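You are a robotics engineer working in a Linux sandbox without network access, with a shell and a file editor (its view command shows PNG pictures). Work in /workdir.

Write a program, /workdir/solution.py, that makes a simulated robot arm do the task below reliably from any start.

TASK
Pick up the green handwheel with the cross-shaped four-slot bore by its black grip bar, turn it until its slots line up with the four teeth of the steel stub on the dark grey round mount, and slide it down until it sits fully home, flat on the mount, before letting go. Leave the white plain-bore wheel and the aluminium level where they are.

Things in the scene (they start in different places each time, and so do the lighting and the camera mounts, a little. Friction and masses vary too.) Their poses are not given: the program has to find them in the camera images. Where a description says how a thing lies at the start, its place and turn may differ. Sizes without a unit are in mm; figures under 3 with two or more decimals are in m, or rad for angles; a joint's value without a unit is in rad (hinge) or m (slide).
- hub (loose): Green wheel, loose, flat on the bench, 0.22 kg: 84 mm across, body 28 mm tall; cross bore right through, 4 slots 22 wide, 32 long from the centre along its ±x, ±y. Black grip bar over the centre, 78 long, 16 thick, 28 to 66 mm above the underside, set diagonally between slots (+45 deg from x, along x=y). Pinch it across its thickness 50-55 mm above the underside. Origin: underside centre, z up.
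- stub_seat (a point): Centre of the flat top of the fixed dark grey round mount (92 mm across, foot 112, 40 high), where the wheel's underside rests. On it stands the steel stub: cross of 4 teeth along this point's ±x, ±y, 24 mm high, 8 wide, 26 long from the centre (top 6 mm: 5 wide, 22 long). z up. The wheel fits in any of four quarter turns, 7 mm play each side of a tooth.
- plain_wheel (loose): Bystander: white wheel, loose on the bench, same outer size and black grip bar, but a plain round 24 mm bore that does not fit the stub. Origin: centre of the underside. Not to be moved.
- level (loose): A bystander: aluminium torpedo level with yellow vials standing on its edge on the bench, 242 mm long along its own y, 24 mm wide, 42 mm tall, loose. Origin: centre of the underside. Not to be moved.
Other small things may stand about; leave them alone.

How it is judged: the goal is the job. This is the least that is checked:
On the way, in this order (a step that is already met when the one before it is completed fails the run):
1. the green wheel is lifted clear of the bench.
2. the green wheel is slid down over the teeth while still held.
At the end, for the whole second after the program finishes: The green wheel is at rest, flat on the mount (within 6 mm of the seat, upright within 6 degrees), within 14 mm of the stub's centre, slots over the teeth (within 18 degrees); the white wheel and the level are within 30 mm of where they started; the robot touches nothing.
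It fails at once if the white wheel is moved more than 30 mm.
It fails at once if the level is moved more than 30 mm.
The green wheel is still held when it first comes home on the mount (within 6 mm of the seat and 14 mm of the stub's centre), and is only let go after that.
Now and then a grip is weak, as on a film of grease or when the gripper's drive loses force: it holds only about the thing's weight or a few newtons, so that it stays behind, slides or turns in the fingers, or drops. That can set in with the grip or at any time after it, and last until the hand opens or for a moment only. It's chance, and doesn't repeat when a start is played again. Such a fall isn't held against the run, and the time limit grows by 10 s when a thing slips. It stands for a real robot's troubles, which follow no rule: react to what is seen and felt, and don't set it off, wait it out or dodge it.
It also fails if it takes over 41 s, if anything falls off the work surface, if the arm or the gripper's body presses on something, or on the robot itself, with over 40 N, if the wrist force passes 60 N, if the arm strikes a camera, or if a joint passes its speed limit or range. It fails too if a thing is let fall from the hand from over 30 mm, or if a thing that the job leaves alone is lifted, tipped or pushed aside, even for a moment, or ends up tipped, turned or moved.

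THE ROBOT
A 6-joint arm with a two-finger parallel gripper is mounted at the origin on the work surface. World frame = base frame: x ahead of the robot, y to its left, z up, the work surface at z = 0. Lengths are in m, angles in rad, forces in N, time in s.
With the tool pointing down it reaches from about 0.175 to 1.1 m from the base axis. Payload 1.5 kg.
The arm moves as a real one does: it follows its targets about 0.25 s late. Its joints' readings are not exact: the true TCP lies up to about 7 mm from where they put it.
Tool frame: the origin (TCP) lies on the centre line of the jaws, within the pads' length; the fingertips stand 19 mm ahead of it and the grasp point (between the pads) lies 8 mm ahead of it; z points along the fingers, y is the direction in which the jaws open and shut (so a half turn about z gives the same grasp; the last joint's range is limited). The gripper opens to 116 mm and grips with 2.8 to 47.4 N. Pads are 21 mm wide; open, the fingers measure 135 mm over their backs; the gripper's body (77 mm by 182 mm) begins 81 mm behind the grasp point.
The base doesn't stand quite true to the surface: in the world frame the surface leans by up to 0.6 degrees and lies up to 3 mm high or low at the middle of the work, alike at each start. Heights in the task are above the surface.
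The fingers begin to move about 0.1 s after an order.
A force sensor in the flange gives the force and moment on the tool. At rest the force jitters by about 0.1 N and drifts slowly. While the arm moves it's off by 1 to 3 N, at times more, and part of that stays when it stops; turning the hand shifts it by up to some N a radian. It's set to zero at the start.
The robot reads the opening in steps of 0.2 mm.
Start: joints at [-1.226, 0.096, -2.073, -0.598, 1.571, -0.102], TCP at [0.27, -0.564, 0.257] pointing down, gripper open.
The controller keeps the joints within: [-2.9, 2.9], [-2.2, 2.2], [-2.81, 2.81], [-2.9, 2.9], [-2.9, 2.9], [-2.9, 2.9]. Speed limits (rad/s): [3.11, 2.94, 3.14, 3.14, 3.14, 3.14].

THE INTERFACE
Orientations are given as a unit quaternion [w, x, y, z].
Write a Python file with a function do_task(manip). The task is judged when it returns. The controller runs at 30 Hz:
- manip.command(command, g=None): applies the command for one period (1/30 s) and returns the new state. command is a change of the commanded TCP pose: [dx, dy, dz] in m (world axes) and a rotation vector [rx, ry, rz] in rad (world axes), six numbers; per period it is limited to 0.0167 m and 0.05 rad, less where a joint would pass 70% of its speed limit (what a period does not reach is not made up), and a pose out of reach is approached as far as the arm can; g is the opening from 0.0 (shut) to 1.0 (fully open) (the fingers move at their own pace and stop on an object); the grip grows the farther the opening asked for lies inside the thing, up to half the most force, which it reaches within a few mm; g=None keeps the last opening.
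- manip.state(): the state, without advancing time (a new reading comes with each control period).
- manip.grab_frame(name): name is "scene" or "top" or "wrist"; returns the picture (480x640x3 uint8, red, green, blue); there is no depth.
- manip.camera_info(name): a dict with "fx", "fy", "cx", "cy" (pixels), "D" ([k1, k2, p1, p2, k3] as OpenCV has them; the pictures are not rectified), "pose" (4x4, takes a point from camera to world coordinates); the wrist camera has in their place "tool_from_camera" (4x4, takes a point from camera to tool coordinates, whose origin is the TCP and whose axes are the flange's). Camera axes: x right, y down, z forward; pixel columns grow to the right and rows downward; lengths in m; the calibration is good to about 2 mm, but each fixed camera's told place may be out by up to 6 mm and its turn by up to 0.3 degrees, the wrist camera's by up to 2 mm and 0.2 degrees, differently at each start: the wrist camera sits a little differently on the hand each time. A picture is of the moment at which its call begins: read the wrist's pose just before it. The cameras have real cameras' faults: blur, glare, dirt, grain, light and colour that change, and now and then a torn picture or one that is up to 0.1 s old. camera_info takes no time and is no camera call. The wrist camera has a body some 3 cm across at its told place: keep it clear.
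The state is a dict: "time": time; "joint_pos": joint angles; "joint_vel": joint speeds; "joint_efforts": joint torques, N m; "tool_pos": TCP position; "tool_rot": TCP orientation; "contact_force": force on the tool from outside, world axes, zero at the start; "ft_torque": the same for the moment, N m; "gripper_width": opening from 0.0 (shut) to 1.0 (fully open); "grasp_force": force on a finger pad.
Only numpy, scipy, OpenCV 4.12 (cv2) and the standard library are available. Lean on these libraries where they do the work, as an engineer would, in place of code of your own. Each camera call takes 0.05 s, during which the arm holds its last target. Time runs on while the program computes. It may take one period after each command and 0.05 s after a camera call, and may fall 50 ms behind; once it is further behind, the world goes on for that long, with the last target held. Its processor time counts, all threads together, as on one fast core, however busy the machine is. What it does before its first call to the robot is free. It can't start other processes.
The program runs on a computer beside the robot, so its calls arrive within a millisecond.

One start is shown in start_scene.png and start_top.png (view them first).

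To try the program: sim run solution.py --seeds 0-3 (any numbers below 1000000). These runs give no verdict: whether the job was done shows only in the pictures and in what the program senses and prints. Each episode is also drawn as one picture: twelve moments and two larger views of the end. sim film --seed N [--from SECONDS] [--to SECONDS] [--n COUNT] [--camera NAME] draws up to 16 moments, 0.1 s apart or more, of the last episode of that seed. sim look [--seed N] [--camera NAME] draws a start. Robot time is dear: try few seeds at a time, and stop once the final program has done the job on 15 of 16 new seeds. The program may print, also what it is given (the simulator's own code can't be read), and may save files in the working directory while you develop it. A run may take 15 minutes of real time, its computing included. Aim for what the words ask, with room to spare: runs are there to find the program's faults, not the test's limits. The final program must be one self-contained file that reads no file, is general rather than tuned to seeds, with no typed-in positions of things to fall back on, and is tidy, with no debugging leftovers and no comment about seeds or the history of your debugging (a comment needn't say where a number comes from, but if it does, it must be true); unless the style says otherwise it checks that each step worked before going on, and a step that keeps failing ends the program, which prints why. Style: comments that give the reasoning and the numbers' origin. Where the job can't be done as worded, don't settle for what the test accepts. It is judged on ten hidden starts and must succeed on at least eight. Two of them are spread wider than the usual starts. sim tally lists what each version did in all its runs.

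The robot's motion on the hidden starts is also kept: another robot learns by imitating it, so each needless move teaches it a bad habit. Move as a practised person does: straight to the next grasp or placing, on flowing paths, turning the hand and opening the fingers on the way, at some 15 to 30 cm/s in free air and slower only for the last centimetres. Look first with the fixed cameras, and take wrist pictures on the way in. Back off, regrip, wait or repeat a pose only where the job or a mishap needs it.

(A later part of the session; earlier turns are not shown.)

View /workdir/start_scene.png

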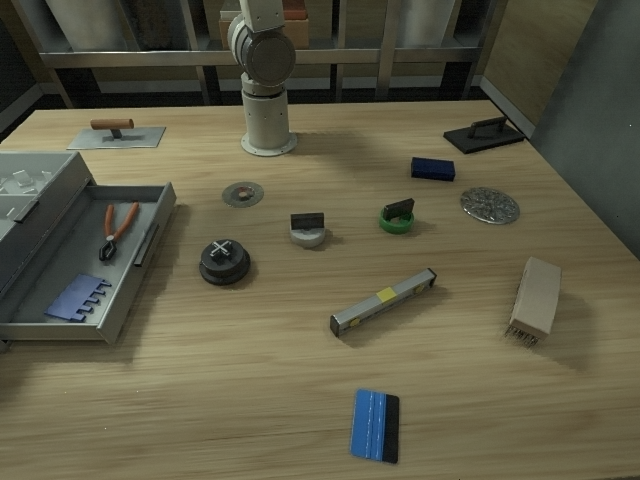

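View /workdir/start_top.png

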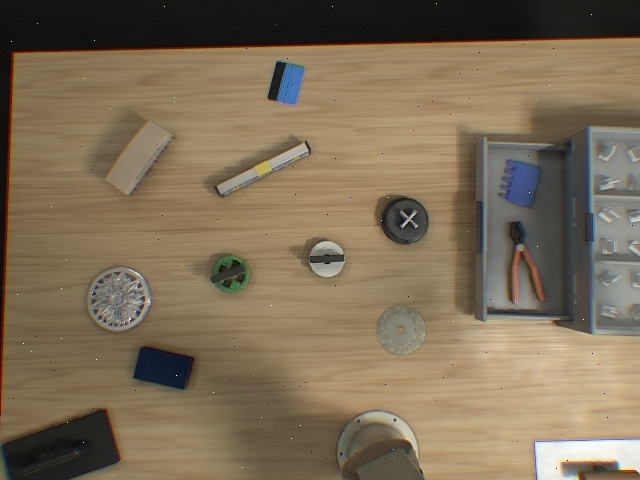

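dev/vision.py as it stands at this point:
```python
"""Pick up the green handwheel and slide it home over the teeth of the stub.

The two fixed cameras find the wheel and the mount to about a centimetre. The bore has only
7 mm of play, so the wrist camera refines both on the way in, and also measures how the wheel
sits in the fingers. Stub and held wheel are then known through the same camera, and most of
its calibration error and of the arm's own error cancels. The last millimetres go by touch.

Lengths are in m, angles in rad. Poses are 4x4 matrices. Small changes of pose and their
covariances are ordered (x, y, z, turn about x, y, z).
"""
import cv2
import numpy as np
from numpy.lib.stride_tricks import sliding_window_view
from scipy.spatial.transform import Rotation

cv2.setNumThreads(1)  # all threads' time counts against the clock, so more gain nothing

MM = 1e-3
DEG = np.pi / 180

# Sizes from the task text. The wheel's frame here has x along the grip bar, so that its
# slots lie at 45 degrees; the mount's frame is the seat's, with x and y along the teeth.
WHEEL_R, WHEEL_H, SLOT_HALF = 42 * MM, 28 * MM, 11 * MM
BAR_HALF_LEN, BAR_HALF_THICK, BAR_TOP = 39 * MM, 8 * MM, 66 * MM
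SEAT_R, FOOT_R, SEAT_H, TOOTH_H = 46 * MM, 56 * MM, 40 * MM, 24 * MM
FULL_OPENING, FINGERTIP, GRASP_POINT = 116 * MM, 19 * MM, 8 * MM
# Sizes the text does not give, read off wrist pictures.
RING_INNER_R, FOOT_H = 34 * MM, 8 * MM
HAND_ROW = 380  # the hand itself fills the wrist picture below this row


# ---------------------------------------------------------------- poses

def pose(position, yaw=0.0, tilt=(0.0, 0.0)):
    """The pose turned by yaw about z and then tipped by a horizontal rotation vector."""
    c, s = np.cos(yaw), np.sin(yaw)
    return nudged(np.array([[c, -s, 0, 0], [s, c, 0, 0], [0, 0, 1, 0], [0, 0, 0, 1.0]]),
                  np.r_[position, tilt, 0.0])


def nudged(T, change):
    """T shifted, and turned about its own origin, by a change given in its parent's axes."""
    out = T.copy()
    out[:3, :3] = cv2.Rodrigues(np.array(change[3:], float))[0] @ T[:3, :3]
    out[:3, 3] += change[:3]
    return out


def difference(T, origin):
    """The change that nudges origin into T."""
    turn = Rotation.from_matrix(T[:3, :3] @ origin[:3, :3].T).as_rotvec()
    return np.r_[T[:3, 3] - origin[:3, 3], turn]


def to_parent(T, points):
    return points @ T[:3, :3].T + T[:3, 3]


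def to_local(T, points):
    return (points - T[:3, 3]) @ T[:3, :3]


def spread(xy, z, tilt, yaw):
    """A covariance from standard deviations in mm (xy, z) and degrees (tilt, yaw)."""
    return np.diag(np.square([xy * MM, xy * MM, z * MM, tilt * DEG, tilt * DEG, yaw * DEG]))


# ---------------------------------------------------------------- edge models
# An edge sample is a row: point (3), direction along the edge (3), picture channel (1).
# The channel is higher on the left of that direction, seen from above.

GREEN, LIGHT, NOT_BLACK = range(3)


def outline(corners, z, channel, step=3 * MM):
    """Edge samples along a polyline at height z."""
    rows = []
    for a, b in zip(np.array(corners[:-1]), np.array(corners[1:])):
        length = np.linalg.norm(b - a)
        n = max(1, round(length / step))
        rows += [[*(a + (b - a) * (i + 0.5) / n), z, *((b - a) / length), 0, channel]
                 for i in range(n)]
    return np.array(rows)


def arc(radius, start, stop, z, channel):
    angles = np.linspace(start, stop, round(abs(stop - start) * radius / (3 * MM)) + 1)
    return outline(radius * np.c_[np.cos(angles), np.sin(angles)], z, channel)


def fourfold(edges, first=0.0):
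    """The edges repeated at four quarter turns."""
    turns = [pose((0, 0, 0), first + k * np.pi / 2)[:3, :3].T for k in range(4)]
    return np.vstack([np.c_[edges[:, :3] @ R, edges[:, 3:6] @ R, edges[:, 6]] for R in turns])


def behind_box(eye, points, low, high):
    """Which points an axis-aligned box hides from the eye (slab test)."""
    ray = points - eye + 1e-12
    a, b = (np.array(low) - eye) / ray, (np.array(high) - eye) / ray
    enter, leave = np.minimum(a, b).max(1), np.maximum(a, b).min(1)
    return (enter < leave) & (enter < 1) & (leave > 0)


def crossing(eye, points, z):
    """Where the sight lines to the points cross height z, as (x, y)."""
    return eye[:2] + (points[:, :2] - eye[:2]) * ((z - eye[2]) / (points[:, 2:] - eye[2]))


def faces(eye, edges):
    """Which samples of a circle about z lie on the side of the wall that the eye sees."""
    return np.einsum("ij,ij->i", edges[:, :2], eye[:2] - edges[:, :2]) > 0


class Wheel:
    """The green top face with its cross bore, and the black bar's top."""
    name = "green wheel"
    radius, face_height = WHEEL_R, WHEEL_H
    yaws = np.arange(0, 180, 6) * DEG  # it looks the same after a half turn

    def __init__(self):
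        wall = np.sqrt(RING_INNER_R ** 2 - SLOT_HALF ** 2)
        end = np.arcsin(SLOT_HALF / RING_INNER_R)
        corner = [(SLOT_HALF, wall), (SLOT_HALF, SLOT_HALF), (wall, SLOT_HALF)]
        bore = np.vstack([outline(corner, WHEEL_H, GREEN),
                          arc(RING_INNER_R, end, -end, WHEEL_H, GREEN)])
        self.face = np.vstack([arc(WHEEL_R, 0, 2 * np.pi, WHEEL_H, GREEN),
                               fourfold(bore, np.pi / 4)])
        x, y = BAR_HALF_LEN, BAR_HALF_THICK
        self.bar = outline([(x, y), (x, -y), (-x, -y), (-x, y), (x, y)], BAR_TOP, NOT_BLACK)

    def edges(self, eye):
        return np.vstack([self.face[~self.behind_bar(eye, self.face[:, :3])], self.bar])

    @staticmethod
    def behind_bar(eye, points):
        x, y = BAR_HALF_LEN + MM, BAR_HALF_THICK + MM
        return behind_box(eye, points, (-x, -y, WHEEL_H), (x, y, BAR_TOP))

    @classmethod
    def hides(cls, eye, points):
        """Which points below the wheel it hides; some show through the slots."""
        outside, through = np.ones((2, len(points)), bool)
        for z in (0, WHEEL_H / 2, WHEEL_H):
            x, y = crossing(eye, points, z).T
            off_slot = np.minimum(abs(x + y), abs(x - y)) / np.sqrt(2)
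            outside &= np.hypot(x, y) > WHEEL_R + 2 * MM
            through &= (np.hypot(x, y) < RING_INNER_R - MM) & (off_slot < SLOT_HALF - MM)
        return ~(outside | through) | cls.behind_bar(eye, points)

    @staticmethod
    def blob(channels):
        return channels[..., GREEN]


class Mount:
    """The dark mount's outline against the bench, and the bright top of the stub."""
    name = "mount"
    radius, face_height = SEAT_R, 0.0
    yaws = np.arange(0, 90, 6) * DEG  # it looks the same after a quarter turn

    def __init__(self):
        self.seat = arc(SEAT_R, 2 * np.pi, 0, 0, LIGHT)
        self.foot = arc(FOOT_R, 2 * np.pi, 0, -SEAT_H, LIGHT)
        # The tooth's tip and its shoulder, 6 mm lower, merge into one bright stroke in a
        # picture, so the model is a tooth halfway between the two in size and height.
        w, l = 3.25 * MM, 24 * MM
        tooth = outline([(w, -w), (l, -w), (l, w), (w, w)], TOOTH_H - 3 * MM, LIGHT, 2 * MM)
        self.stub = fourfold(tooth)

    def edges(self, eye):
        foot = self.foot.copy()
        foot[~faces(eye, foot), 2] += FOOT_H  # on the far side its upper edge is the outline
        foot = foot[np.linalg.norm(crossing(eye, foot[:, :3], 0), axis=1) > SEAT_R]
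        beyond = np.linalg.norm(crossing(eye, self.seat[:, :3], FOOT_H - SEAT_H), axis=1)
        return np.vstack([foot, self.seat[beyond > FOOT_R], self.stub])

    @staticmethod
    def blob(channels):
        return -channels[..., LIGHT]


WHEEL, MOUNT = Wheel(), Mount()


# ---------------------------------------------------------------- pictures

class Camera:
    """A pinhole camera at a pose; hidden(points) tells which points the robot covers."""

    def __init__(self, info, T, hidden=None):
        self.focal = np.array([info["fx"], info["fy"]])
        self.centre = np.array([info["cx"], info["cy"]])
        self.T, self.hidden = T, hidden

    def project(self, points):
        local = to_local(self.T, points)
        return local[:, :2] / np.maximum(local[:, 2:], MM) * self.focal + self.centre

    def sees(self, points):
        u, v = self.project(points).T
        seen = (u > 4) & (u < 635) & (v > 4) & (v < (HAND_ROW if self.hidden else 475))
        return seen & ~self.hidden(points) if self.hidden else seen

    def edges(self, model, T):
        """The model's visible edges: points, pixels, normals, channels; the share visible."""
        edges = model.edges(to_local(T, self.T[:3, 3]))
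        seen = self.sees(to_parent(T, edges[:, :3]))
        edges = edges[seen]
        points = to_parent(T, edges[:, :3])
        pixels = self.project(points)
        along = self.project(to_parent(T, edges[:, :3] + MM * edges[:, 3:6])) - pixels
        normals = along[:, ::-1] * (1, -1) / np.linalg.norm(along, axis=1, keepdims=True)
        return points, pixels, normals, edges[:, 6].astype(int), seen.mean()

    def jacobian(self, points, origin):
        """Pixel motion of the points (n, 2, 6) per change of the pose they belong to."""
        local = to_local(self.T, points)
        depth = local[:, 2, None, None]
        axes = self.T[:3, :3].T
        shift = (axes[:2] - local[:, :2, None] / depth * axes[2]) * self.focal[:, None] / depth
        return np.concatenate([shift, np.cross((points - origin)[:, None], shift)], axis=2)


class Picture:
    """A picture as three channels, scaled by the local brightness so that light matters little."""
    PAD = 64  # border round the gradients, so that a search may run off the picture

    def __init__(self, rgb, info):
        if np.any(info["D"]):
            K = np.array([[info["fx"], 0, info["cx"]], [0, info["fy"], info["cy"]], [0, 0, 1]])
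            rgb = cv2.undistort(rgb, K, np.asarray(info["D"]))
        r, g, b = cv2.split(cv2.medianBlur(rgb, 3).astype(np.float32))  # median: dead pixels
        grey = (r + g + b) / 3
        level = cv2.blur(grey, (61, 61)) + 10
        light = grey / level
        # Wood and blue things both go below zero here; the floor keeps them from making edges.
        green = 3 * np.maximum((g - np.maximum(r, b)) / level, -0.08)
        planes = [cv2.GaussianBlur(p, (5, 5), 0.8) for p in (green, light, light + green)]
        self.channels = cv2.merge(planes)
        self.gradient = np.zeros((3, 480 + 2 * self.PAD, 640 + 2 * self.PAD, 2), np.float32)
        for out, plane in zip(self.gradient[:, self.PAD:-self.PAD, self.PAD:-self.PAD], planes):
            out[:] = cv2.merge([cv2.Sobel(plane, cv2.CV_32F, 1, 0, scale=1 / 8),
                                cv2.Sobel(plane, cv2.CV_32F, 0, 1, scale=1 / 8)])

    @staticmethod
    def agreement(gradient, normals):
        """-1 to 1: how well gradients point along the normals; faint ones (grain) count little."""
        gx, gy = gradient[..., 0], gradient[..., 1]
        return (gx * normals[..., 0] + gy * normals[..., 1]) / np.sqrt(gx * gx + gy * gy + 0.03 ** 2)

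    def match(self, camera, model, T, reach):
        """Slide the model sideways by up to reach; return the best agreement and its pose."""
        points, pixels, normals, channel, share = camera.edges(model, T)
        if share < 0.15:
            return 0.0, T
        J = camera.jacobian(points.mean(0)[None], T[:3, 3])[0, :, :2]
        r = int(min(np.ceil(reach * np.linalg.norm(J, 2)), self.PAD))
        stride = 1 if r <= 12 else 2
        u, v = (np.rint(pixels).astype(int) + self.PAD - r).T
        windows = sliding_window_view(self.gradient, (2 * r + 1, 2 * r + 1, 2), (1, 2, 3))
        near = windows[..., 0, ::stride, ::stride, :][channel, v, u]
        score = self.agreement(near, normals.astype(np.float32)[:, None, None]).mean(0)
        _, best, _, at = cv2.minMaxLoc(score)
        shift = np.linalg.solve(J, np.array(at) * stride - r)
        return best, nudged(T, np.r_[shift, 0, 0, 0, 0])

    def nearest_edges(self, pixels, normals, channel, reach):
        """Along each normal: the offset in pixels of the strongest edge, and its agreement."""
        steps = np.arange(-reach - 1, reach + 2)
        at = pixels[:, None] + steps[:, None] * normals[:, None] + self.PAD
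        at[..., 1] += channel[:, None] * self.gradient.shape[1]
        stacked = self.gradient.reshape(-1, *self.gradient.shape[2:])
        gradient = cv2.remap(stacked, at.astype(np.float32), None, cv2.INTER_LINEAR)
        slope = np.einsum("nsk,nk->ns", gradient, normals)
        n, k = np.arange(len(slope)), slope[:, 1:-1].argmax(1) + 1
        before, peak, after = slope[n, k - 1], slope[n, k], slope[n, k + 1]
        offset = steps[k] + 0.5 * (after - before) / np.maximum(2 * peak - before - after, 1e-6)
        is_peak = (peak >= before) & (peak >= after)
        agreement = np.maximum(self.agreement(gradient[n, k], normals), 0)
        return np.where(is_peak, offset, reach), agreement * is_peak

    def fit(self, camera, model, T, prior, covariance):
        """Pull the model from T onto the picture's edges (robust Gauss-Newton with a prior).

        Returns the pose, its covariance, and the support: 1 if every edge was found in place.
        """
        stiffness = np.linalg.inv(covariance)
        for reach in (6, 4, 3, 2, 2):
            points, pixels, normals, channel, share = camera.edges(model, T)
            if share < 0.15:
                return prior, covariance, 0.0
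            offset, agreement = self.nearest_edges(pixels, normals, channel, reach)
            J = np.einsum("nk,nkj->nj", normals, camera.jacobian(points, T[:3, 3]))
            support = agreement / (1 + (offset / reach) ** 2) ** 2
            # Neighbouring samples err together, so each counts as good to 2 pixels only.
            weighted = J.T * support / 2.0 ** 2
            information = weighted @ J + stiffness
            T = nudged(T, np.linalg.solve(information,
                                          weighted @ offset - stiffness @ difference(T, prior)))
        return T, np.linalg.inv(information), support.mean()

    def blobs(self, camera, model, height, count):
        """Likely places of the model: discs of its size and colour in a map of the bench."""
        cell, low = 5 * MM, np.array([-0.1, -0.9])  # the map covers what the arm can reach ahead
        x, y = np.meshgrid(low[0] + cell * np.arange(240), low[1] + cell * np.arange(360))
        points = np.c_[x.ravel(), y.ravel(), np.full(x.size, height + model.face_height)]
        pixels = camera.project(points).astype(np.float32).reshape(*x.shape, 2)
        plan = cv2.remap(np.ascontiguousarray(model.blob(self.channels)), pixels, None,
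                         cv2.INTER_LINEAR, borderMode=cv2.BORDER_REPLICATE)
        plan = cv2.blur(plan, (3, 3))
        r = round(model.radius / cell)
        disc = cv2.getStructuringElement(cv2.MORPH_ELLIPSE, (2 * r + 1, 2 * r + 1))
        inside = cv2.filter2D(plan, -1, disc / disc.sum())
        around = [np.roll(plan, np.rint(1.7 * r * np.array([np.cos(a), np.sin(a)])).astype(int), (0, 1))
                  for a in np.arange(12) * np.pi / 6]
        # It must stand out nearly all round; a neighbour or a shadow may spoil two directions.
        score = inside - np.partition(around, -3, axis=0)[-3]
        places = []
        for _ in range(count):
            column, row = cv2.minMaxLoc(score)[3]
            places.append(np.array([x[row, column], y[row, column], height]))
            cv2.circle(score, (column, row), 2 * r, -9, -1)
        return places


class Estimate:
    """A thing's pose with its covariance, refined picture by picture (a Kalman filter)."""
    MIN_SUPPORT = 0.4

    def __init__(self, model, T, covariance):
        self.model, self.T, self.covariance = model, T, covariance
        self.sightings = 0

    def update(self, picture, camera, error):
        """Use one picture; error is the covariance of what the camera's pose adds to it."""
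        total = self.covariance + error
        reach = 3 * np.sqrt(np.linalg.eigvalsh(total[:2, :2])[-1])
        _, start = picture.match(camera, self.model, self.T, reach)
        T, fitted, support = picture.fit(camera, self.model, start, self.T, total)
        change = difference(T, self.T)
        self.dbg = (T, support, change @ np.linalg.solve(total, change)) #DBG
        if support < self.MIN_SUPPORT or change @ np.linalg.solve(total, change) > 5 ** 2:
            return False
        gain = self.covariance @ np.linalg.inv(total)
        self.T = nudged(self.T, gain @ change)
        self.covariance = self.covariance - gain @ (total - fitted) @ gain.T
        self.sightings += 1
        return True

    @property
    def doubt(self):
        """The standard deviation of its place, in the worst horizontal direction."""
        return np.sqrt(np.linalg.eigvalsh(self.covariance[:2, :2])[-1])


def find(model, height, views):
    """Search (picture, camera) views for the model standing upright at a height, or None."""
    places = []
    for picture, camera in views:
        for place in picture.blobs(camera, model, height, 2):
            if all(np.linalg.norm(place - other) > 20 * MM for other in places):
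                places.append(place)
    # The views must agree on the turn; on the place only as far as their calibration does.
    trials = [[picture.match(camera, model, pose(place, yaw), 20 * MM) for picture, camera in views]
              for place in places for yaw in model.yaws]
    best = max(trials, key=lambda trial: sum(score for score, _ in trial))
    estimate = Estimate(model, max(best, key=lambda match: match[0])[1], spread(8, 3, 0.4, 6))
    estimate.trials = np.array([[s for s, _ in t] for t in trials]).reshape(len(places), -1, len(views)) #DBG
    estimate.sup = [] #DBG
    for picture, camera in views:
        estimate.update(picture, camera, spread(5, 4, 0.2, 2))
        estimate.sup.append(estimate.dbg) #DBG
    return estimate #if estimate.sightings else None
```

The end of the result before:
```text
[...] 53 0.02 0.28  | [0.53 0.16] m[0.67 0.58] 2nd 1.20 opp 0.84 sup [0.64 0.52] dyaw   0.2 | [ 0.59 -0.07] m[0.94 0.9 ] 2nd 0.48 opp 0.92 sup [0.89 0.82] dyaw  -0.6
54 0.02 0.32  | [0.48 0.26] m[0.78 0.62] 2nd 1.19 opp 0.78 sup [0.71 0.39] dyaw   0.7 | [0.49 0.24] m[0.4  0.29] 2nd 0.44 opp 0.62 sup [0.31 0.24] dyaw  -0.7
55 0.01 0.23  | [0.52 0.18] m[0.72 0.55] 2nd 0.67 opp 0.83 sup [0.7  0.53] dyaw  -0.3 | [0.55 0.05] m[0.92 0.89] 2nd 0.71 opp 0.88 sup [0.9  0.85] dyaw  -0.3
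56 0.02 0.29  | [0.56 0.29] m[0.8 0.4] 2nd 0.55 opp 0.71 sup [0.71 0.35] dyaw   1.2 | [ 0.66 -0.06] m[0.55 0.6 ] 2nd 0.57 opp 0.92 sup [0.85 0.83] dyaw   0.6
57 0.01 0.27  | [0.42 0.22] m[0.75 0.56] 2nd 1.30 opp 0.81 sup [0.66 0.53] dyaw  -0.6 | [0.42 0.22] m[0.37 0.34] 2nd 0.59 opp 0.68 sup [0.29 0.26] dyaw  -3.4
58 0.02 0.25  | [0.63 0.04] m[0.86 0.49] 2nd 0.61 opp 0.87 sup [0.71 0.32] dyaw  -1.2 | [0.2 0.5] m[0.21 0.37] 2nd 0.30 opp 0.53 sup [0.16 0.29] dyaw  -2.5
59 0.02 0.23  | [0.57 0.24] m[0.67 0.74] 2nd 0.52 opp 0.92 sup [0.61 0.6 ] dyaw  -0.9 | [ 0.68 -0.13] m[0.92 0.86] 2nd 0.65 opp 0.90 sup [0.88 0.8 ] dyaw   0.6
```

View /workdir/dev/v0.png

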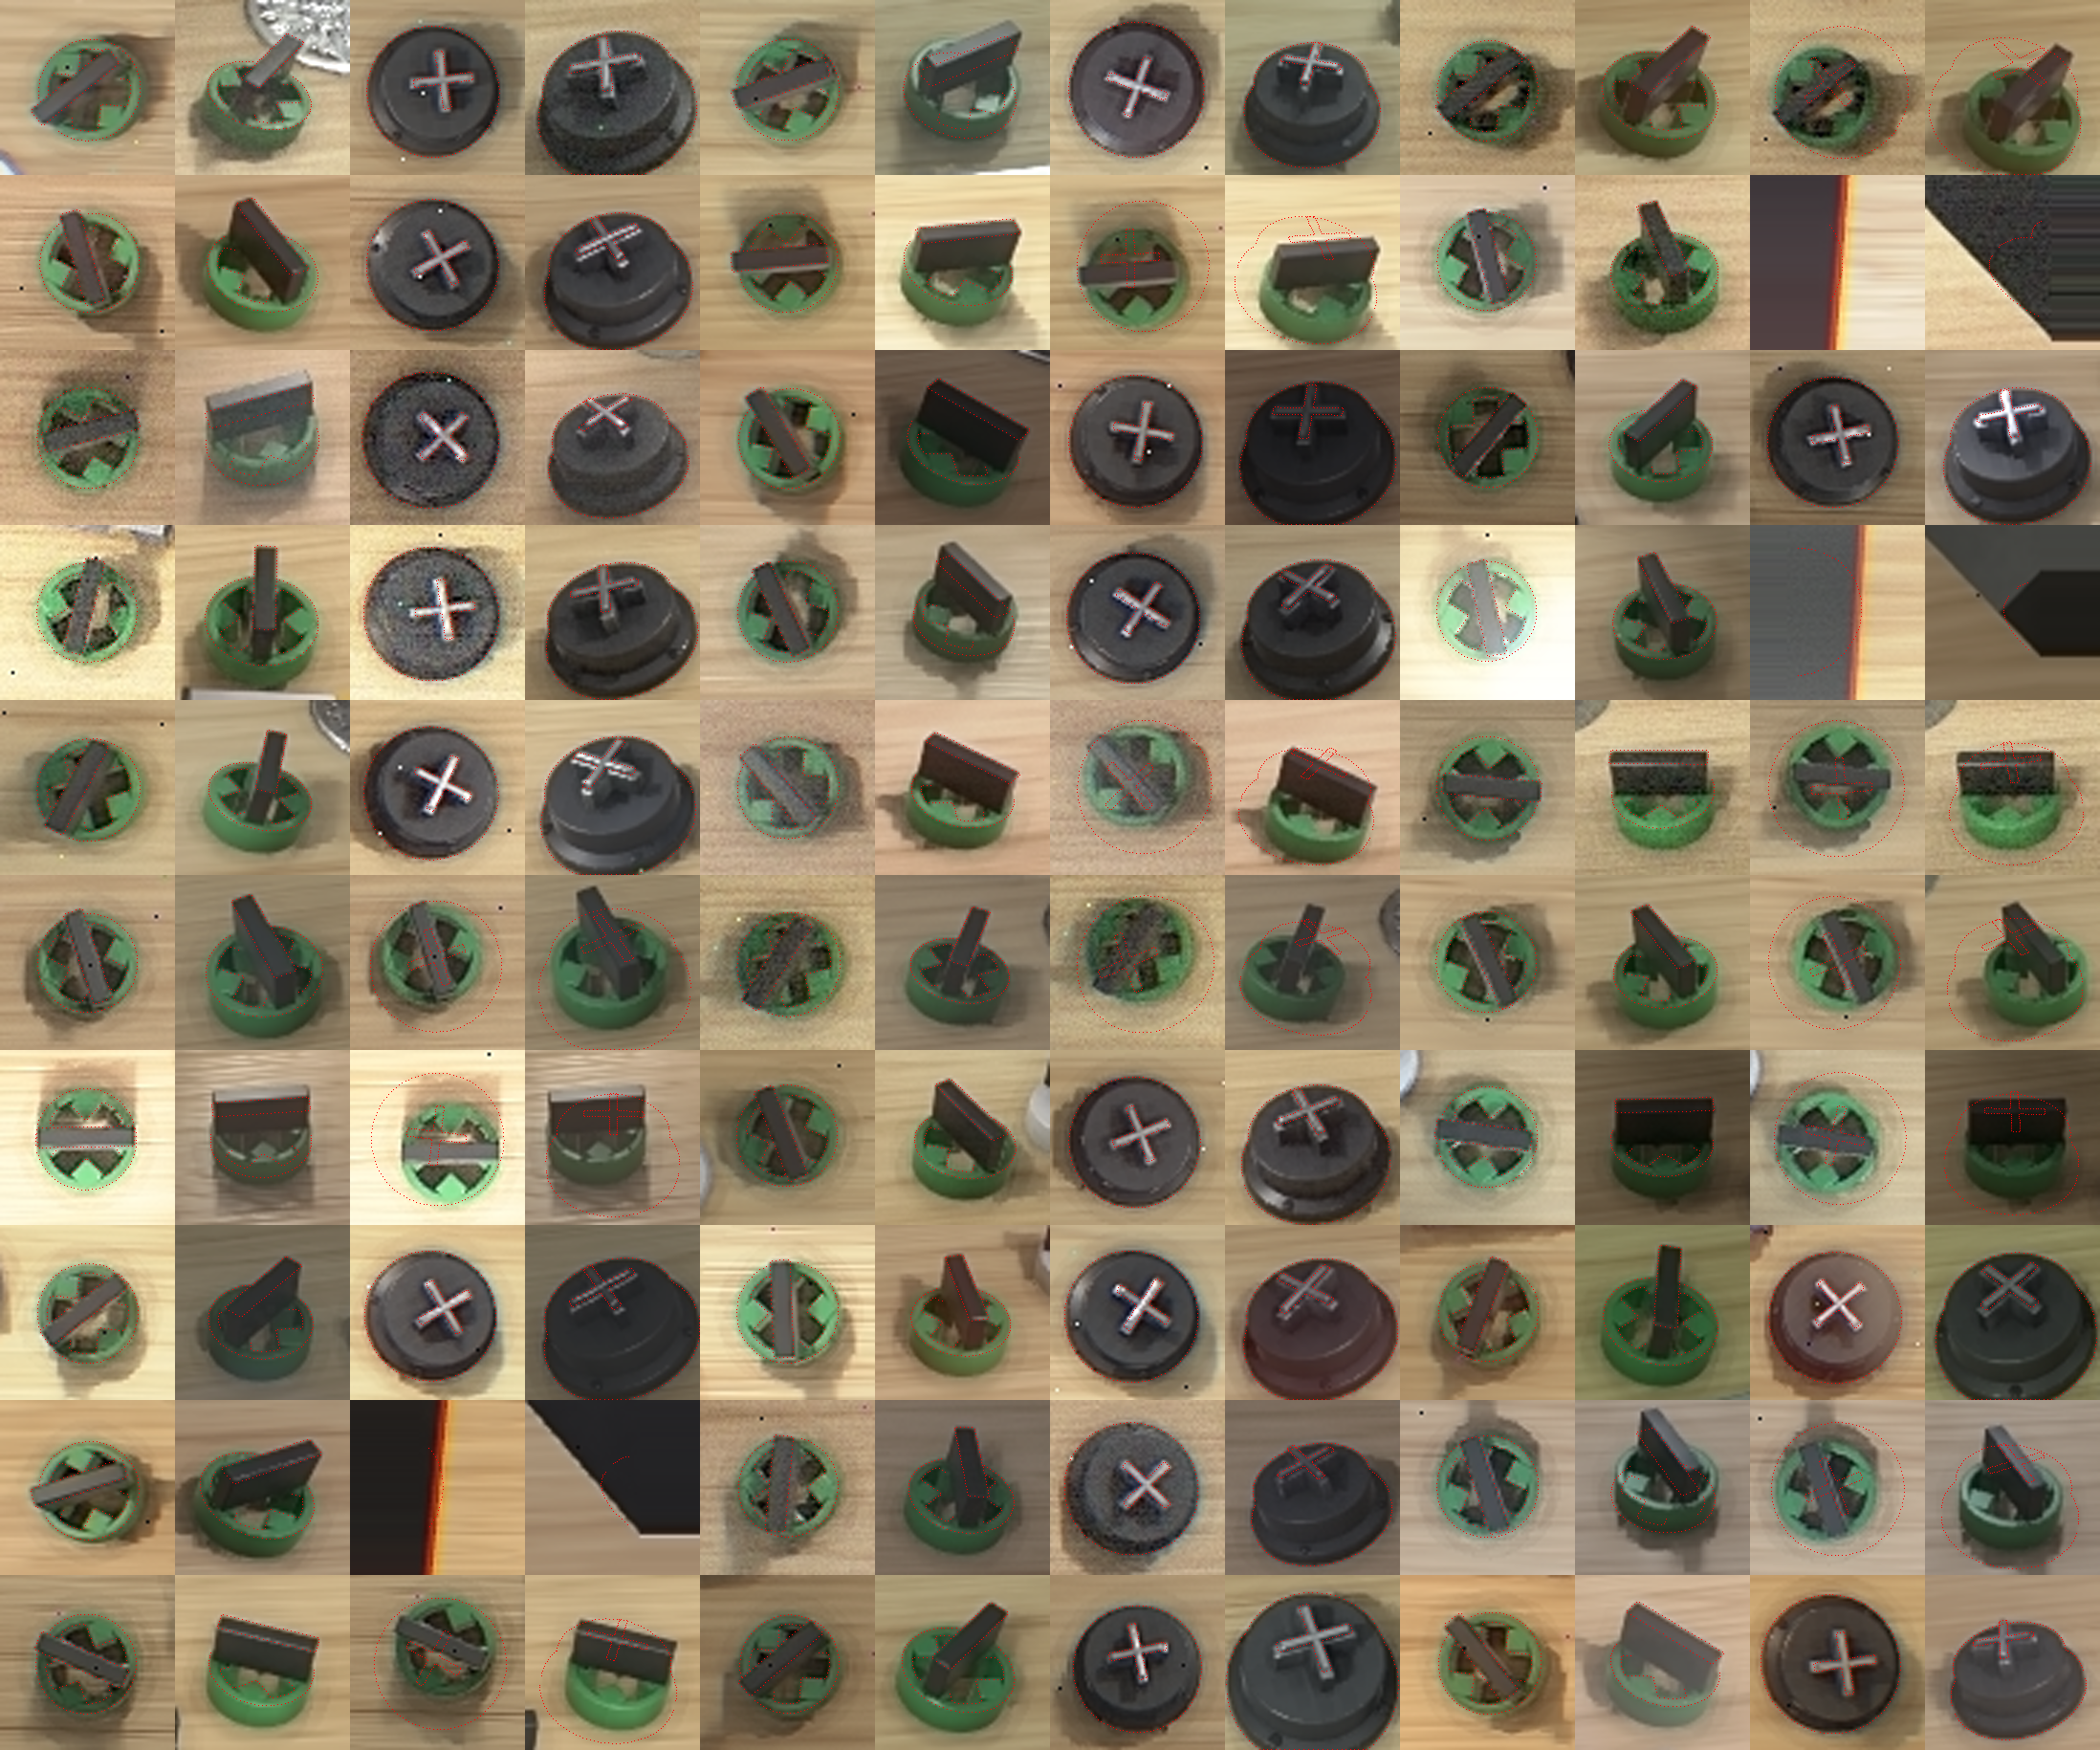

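```bash
cd /workdir; python3 - <<'E'
import re
s=open('dev/vision.py').read()
a=s.index('    def blobs(');b=s.index('        places = []\n        for _ in range(count)')
s=s[:a]+'''    def circles(self, camera, model, height, count):
        """Likely places of the model: circles like its rim in a plan of the bench."""
        radius, rim_height, channel, sign = model.rim
        cell = 4 * MM
        x, y = np.meshgrid(np.arange(0, 1.0, cell), np.arange(-0.8, 0.8, cell))  # the arm's reach
        points = np.c_[x.ravel(), y.ravel(), np.full(x.size, height + rim_height)]
        pixels = camera.project(points).astype(np.float32).reshape(*x.shape, 2)
        plan = cv2.remap(self.channels[channel], pixels, None, cv2.INTER_LINEAR,
                         borderMode=cv2.BORDER_REPLICATE)
        gx, gy = (cv2.Sobel(plan, cv2.CV_32F, *d, scale=sign / 8) for d in ((1, 0), (0, 1)))
        size = np.sqrt(gx * gx + gy * gy + self.FAINT ** 2)
        r = round(radius / cell)
        dy, dx = np.mgrid[-r - 1:r + 2, -r - 1:r + 2]
        ring = np.maximum(1 - abs(np.hypot(dx, dy) - radius / cell), 0)
        score = cv2.filter2D(gx / size, -1, ring * dx) + cv2.filter2D(gy / size, -1, ring * dy)
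'''+s[b:]
s=s.replace("2 * r, -9, -1)","r, 0, -1)").replace("picture.blobs(","picture.circles(")
s=s.replace('''
    @staticmethod
    def blob(channels):
        return channels[..., GREEN]
''','').replace('''
    @staticmethod
    def blob(channels):
        return -channels[..., LIGHT]
''','')
s=s.replace("    radius, face_height = WHEEL_R, WHEEL_H\n","    rim = WHEEL_R, WHEEL_H, GREEN, -1  # radius, height, channel, its change going outwards\n")
s=s.replace("    radius, face_height = SEAT_R, 0.0\n","    rim = FOOT_R, FOOT_H / 2 - SEAT_H, LIGHT, 1\n")
s=s.replace("self.channels = cv2.merge(planes)","self.channels = planes")
s=s.replace("may run off the picture\n","may run off the picture\n    FAINT = 0.03  # change per pixel below which an edge may be only grain\n")
s=s.replace('''    @staticmethod
    def agreement(gradient, normals):''','''    def agreement(self, gradient, normals):''').replace("0.03 ** 2","self.FAINT ** 2")
s=s.replace("return best, nudged(T, np.r_[shift","return best * min(1, 2 * share), nudged(T, np.r_[shift")
open('dev/vision.py','w').write(s)
E
python3 -u dev/t1.py
```

View /workdir/dev/v1.png

```text
0 0.04 0.33  | [0.48 0.48] m[0.72 0.49] 2nd 0.85 opp 0.92 sup [0.63 0.51] dyaw   1.5 | [ 0.61 -0.06] m[0.94 0.89] 2nd 1.82 opp 0.94 sup [0.89 0.85] dyaw  -0.2
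1 0.04 0.24  | [0.56 0.31] m[0.82 0.42] 2nd 0.91 opp 0.93 sup [0.69 0.41] dyaw   1.0 | [0.46 0.12] m[0.93 0.88] 2nd 0.95 opp 0.92 sup [0.9  0.82] dyaw   0.1
2 0.02 0.25  | [0.58 0.33] m[0.69 0.72] 2nd 0.78 opp 0.88 sup [0.64 0.6 ] dyaw   1.7 | [ 0.42 -0.19] m[0.93 0.77] 2nd 0.73 opp 1.03 sup [0.88 0.75] dyaw   0.9
3 0.02 0.23  | [0.55 0.3 ] m[0.75 0.64] 2nd 0.81 opp 0.95 sup [0.69 0.57] dyaw   0.3 | [ 0.54 -0.05] m[0.91 0.86] 2nd 0.94 opp 0.90 sup [0.88 0.82] dyaw   0.5
4 0.02 0.23  | [0.54 0.33] m[0.84 0.57] 2nd 0.68 opp 0.97 sup [0.74 0.49] dyaw  -0.0 | [ 0.57 -0.13] m[0.94 0.88] 2nd 0.79 opp 0.97 sup [0.91 0.83] dyaw  -0.7
5 0.02 0.23  | [0.53 0.08] m[0.77 0.72] 2nd 0.93 opp 0.87 sup [0.69 0.59] dyaw  -1.3 | [ 0.68 -0.14] m[0.92 0.9 ] 2nd 1.79 opp 0.88 sup [0.84 0.87] dyaw  -0.4
6 0.02 0.27  | [0.57 0.06] m[0.77 0.45] 2nd 0.78 opp 0.83 sup [0.69 0.41] dyaw  -0.6 | [ 0.46 -0.1 ] m[0.94 0.76] 2nd 0.70 opp 0.85 sup [0.9  0.76] dyaw  -0.6
7 0.02 0.27  | [0.53 0.43] m[0.83 0.56] 2nd 1.37 opp 0.94 sup [0.7  0.51] dyaw  -1.1 | [ 0.57 -0.01] m[0.94 0.88] 2nd 1.69 opp 0.91 sup [0.91 0.87] dyaw  -0.0
8 0.01 0.20  | [0.47 0.12] m[0.7 0.6] 2nd 0.86 opp 0.93 sup [0.69 0.51] dyaw  -1.3 | [ 0.54 -0.01] m[0.94 0.89] 2nd 0.79 opp 0.90 sup [0.89 0.84] dyaw  -0.2
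9 0.01 0.25  | [0.58 0.19] m[0.82 0.66] 2nd 0.77 opp 0.80 sup [0.69 0.57] dyaw  -0.9 | [ 0.5  -0.13] m[0.88 0.84] 2nd 0.98 opp 0.97 sup [0.84 0.79] dyaw  -0.2
10 0.01 0.22  | [0.45 0.31] m[0.76 0.47] 2nd 0.98 opp 0.92 sup [0.68 0.32] dyaw  -0.5 | [ 0.57 -0.07] m[0.92 0.83] 2nd 1.10 opp 0.95 sup [0.85 0.79] dyaw   0.6
11 0.02 0.26  | [0.48 0.11] m[0.7  0.61] 2nd 0.97 opp 0.71 sup [0.64 0.53] dyaw  -1.3 | [ 0.58 -0.16] m[0.84 0.9 ] 2nd 0.60 opp 0.84 sup [0.79 0.86] dyaw   0.0
12 0.01 0.23  | [0.48 0.42] m[0.82 0.63] 2nd 0.94 opp 0.83 sup [0.62 0.63] dyaw   0.3 | [ 0.57 -0.07] m[0.94 0.87] 2nd 0.94 opp 0.88 sup [0.91 0.77] dyaw  -0.6
13 0.01 0.23  | [0.44 0.38] m[0.62 0.55] 2nd 1.16 opp 0.92 sup [0.59 0.52] dyaw  -0.9 | [ 0.51 -0.08] m[0.91 0.86] 2nd 0.91 opp 0.94 sup [0.83 0.78] dyaw   0.7
14 0.02 0.20  | [0.44 0.04] m[0.65 0.59] 2nd 0.92 opp 0.81 sup [0.67 0.47] dyaw   0.6 | [0.66 0.03] m[0.93 0.92] 2nd 0.95 opp 0.89 sup [0.88 0.88] dyaw  -0.2
15 0.01 0.23  | [0.58 0.09] m[0.56 0.73] 2nd 0.90 opp 0.96 sup [0.62 0.56] dyaw   0.4 | [ 0.61 -0.12] m[0.94 0.86] 2nd 0.90 opp 0.90 sup [0.9  0.83] dyaw  -0.2
16 0.01 0.22  | [0.42 0.41] m[0.81 0.59] 2nd 0.90 opp 0.82 sup [0.63 0.58] dyaw   1.5 | [ 0.6  -0.06] m[0.94 0.8 ] 2nd 0.78 opp 0.84 sup [0.88 0.75] dyaw  -0.6
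17 0.02 0.23  | [0.44 0.07] m[0.76 0.65] 2nd 0.79 opp 0.90 sup [0.69 0.55] dyaw   1.1 | [ 0.68 -0.15] m[0.93 0.91] 2nd 1.82 opp 0.90 sup [0.87 0.85] dyaw   0.4
18 0.01 0.24  | [0.47 0.12] m[0.77 0.55] 2nd 1.02 opp 0.71 sup [0.72 0.4 ] dyaw  -0.1 | [ 0.55 -0.02] m[0.94 0.89] 2nd 0.82 opp 0.85 sup [0.9  0.84] dyaw  -0.2
19 0.01 0.27  | [0.47 0.27] m[0.8  0.56] 2nd 1.04 opp 0.92 sup [0.72 0.53] dyaw  -0.5 | [0.57 0.01] m[0.94 0.88] 2nd 1.68 opp 0.92 sup [0.93 0.82] dyaw  -0.2
20 0.02 0.32  | [0.44 0.22] m[0.77 0.6 ] 2nd 1.37 opp 0.73 sup [0.65 0.52] dyaw   0.7 | [ 0.42 -0.1 ] m[0.94 0.85] 2nd 0.80 opp 1.00 sup [0.92 0.83] dyaw   0.1
21 0.02 0.24  | [0.51 0.24] m[0.76 0.63] 2nd 0.98 opp 0.84 sup [0.69 0.52] dyaw  -0.6 | [ 0.57 -0.12] m[0.94 0.82] 2nd 0.94 opp 0.95 sup [0.9  0.77] dyaw  -0.3
22 0.02 0.29  | [0.47 0.26] m[0.75 0.61] 2nd 0.83 opp 0.90 sup [0.67 0.54] dyaw  -0.8 | [ 0.6 -0.1] m[0.91 0.89] 2nd 0.94 opp 0.91 sup [0.87 0.84] dyaw   0.3
23 0.02 0.31  | [0.6  0.27] m[0.78 0.75] 2nd 0.77 opp 0.73 sup [0.7  0.62] dyaw  -1.0 | [0.64 0.04] m[0.93 0.9 ] 2nd 1.78 opp 0.88 sup [0.89 0.88] dyaw   0.1
24 0.02 0.28  | [0.58 0.41] m[0.64 0.64] 2nd 0.77 opp 1.08 sup [0.61 0.51] dyaw   1.0 | [ 0.51 -0.09] m[0.93 0.86] 2nd 0.91 opp 0.97 sup [0.83 0.81] dyaw  -0.5
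25 0.02 0.22  | [0.49 0.34] m[0.74 0.62] 2nd 0.98 opp 0.83 sup [0.63 0.53] dyaw  -1.2 | [ 0.45 -0.16] m[0.95 0.76] 2nd 0.94 opp 0.97 sup [0.89 0.74] dyaw   1.0
26 0.02 0.32  | [0.45 0.2 ] m[0.68 0.46] 2nd 0.86 opp 0.83 sup [0.62 0.39] dyaw  -0.9 | [ 0.57 -0.17] m[0.93 0.84] 2nd 1.76 opp 0.88 sup [0.86 0.8 ] dyaw  -0.5
27 0.02 0.27  | [0.5  0.26] m[0.66 0.57] 2nd 0.79 opp 0.86 sup [0.66 0.5 ] dyaw  -0.6 | [ 0.69 -0.21] m[0.94 0.88] 2nd 1.81 opp 0.97 sup [0.89 0.81] dyaw  -0.8
28 0.02 0.20  | [0.56 0.34] m[0.66 0.63] 2nd 0.90 opp 0.75 sup [0.61 0.52] dyaw   1.2 | [0.71 0.11] m[0.94 0.93] 2nd 1.01 opp 0.88 sup [0.91 0.89] dyaw  -0.2
29 0.01 0.23  | [0.56 0.34] m[0.69 0.68] 2nd 0.64 opp 0.93 sup [0.64 0.56] dyaw  -1.5 | [ 0.41 -0.12] m[0.94 0.78] 2nd 0.78 opp 0.96 sup [0.91 0.76] dyaw  -0.4
30 0.01 0.23  | [0.63 0.27] m[0.81 0.66] 2nd 0.83 opp 0.94 sup [0.71 0.52] dyaw  -1.9 | [ 0.46 -0.15] m[0.95 0.83] 2nd 0.95 opp 0.95 sup [0.92 0.76] dyaw   1.0
31 0.02 0.23  | [0.58 0.23] m[0.84 0.69] 2nd 1.00 opp 0.77 sup [0.76 0.61] dyaw  -2.7 | [ 0.65 -0.05] m[0.91 0.77] 2nd 1.66 opp 0.74 sup [0.85 0.77] dyaw  -0.3
32 0.02 0.23  | [0.44 0.07] m[0.69 0.61] 2nd 0.64 opp 0.81 sup [0.66 0.51] dyaw   0.7 | [ 0.45 -0.09] m[0.9  0.82] 2nd 0.80 opp 0.91 sup [0.85 0.81] dyaw   0.7
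33 0.01 0.20  | [0.4  0.27] m[0.73 0.53] 2nd 0.92 opp 0.70 sup [0.68 0.52] dyaw  -0.3 | [0.61 0.02] m[0.94 0.91] 2nd 0.89 opp 0.92 sup [0.89 0.86] dyaw   0.2
34 0.01 0.26  | [0.55 0.05] m[0.67 0.53] 2nd 0.45 opp 0.78 sup [0.66 0.5 ] dyaw  -0.1 | [ 0.49 -0.13] m[0.95 0.77] 2nd 0.93 opp 0.96 sup [0.9  0.72] dyaw  -0.0
35 0.01 0.26  | [0.39 0.23] m[0.74 0.48] 2nd 0.72 opp 0.80 sup [0.69 0.54] dyaw   0.5 | [ 0.45 -0.17] m[0.89 0.78] 2nd 0.77 opp 0.90 sup [0.85 0.74] dyaw  -0.3
36 0.02 0.21  | [0.41 0.28] m[0.65 0.62] 2nd 0.91 opp 0.76 sup [0.63 0.57] dyaw  -0.1 | [ 0.42 -0.18] m[0.92 0.74] 2nd 0.73 opp 0.91 sup [0.87 0.71] dyaw   0.3
37 0.01 0.26  | [0.34 0.27] m[0.53 0.62] 2nd 0.68 opp 0.64 sup [0.5  0.51] dyaw  -0.7 | [ 0.66 -0.14] m[0.92 0.89] 2nd 1.81 opp 0.89 sup [0.89 0.85] dyaw   0.2
38 0.01 0.22  | [0.56 0.17] m[0.7  0.66] 2nd 1.02 opp 0.91 sup [0.68 0.59] dyaw  -0.0 | [ 0.49 -0.04] m[0.95 0.8 ] 2nd 0.95 opp 0.92 sup [0.91 0.77] dyaw   0.3
39 0.01 0.23  | [0.58 0.23] m[0.67 0.73] 2nd 1.17 opp 0.77 sup [0.56 0.57] dyaw  -0.1 | [ 0.47 -0.09] m[0.85 0.86] 2nd 1.08 opp 0.82 sup [0.81 0.82] dyaw   0.1
40 0.01 0.27  | [0.51 0.14] m[0.7  0.58] 2nd 0.80 opp 0.70 sup [0.71 0.56] dyaw  -0.1 | [ 0.61 -0.09] m[0.93 0.86] 2nd 1.79 opp 0.95 sup [0.89 0.85] dyaw   0.2
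41 0.01 0.20  | [0.5  0.22] m[0.64 0.54] 2nd 1.01 opp 0.82 sup [0.64 0.5 ] dyaw   0.4 | [ 0.55 -0.11] m[0.93 0.87] 2nd 0.95 opp 0.93 sup [0.9 0.8] dyaw  -0.1
42 0.02 0.22  | [0.38 0.32] m[0.82 0.59] 2nd 1.02 opp 0.77 sup [0.67 0.54] dyaw  -0.4 | [ 0.5  -0.03] m[0.93 0.8 ] 2nd 0.95 opp 0.95 sup [0.88 0.77] dyaw   0.2
43 0.01 0.27  | [0.38 0.24] m[0.66 0.53] 2nd 1.18 opp 0.80 sup [0.65 0.45] dyaw  -0.1 | [ 0.48 -0.17] m[0.93 0.76] 2nd 0.89 opp 0.93 sup [0.87 0.75] dyaw   0.6
44 0.02 0.30  | [0.48 0.45] m[0.59 0.33] 2nd 0.74 opp 0.67 sup [0.55 0.35] dyaw  -0.6 | [ 0.53 -0.04] m[0.92 0.83] 2nd 0.91 opp 0.90 sup [0.87 0.8 ] dyaw   0.3
45 0.01 0.21  | [0.48 0.14] m[0.76 0.5 ] 2nd 0.87 opp 0.99 sup [0.7  0.38] dyaw  -1.2 | [ 0.46 -0.15] m[0.91 0.85] 2nd 0.97 opp 0.94 sup [0.88 0.81] dyaw   1.1
46 0.01 0.25  | [0.5  0.39] m[0.79 0.55] 2nd 0.82 opp 0.76 sup [0.61 0.52] dyaw  -0.4 | [ 0.66 -0.09] m[0.94 0.93] 2nd 0.88 opp 0.95 sup [0.9  0.86] dyaw  -0.4
47 0.01 0.23  | [0.56 0.36] m[0.73 0.63] 2nd 0.97 opp 1.03 sup [0.66 0.56] dyaw  -0.0 | [ 0.53 -0.04] m[0.91 0.84] 2nd 0.94 opp 0.88 sup [0.89 0.82] dyaw  -0.1
48 0.01 0.26  | [0.61 0.09] m[0.78 0.63] 2nd 0.49 opp 0.92 sup [0.74 0.5 ] dyaw   0.5 | [ 0.52 -0.1 ] m[0.94 0.82] 2nd 0.96 opp 0.93 sup [0.89 0.81] dyaw   0.7
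49 0.02 0.27  | [0.52 0.4 ] m[0.75 0.58] 2nd 0.84 opp 1.04 sup [0.63 0.47] dyaw   0.0 | [ 0.61 -0.11] m[0.9  0.87] 2nd 0.93 opp 0.88 sup [0.84 0.83] dyaw  -0.1
50 0.02 0.27  | [0.45 0.38] m[0.73 0.61] 2nd 0.69 opp 0.82 sup [0.66 0.52] dyaw   0.3 | [ 0.66 -0.11] m[0.94 0.91] 2nd 0.79 opp 0.92 sup [0.88 0.85] dyaw  -0.1
51 0.02 0.33  | [0.45 0.13] m[0.64 0.58] 2nd 1.21 opp 0.66 sup [0.65 0.52] dyaw   0.2 | [ 0.62 -0.13] m[0.94 0.88] 2nd 1.81 opp 0.89 sup [0.9  0.79] dyaw  -0.3
52 0.02 0.26  | [0.39 0.42] m[0.87 0.56] 2nd 0.75 opp 0.81 sup [0.7  0.56] dyaw   0.2 | [ 0.59 -0.11] m[0.94 0.89] 2nd 0.89 opp 0.92 sup [0.9  0.84] dyaw  -0.9
53 0.01 0.22  | [0.53 0.16] m[0.65 0.59] 2nd 0.98 opp 0.86 sup [0.64 0.52] dyaw   0.2 | [ 0.59 -0.07] m[0.94 0.9 ] 2nd 1.84 opp 0.90 sup [0.89 0.82] dyaw  -0.6
54 0.01 0.20  | [0.48 0.26] m[0.77 0.61] 2nd 1.03 opp 0.80 sup [0.71 0.39] dyaw   0.7 | [ 0.45 -0.17] m[0.94 0.81] 2nd 0.83 opp 0.95 sup [0.91 0.82] dyaw   0.5
55 0.02 0.22  | [0.52 0.18] m[0.72 0.56] 2nd 0.85 opp 0.82 sup [0.7  0.53] dyaw  -0.3 | [0.55 0.05] m[0.94 0.9 ] 2nd 1.83 opp 0.84 sup [0.9  0.85] dyaw  -0.3
56 0.01 0.31  | [0.56 0.29] m[0.8 0.4] 2nd 0.90 opp 0.70 sup [0.71 0.35] dyaw   1.2 | [ 0.66 -0.06] m[0.92 0.9 ] 2nd 1.79 opp 0.92 sup [0.85 0.83] dyaw   0.2
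57 0.01 0.22  | [0.42 0.22] m[0.75 0.54] 2nd 0.93 opp 0.79 sup [0.66 0.53] dyaw  -0.6 | [ 0.63 -0.17] m[0.92 0.89] 2nd 1.81 opp 0.96 sup [0.85 0.85] dyaw  -0.4
58 0.01 0.25  | [0.63 0.04] m[0.85 0.52] 2nd 0.95 opp 0.85 sup [0.71 0.31] dyaw  -1.5 | [ 0.43 -0.06] m[0.94 0.81] 2nd 0.81 opp 0.94 sup [0.91 0.77] dyaw  -0.3
59 0.02 0.28  | [0.57 0.24] m[0.67 0.74] 2nd 0.81 opp 0.92 sup [0.61 0.6 ] dyaw  -0.9 | [ 0.68 -0.13] m[0.93 0.88] 2nd 0.99 opp 0.94 sup [0.88 0.8 ] dyaw   1.1
```

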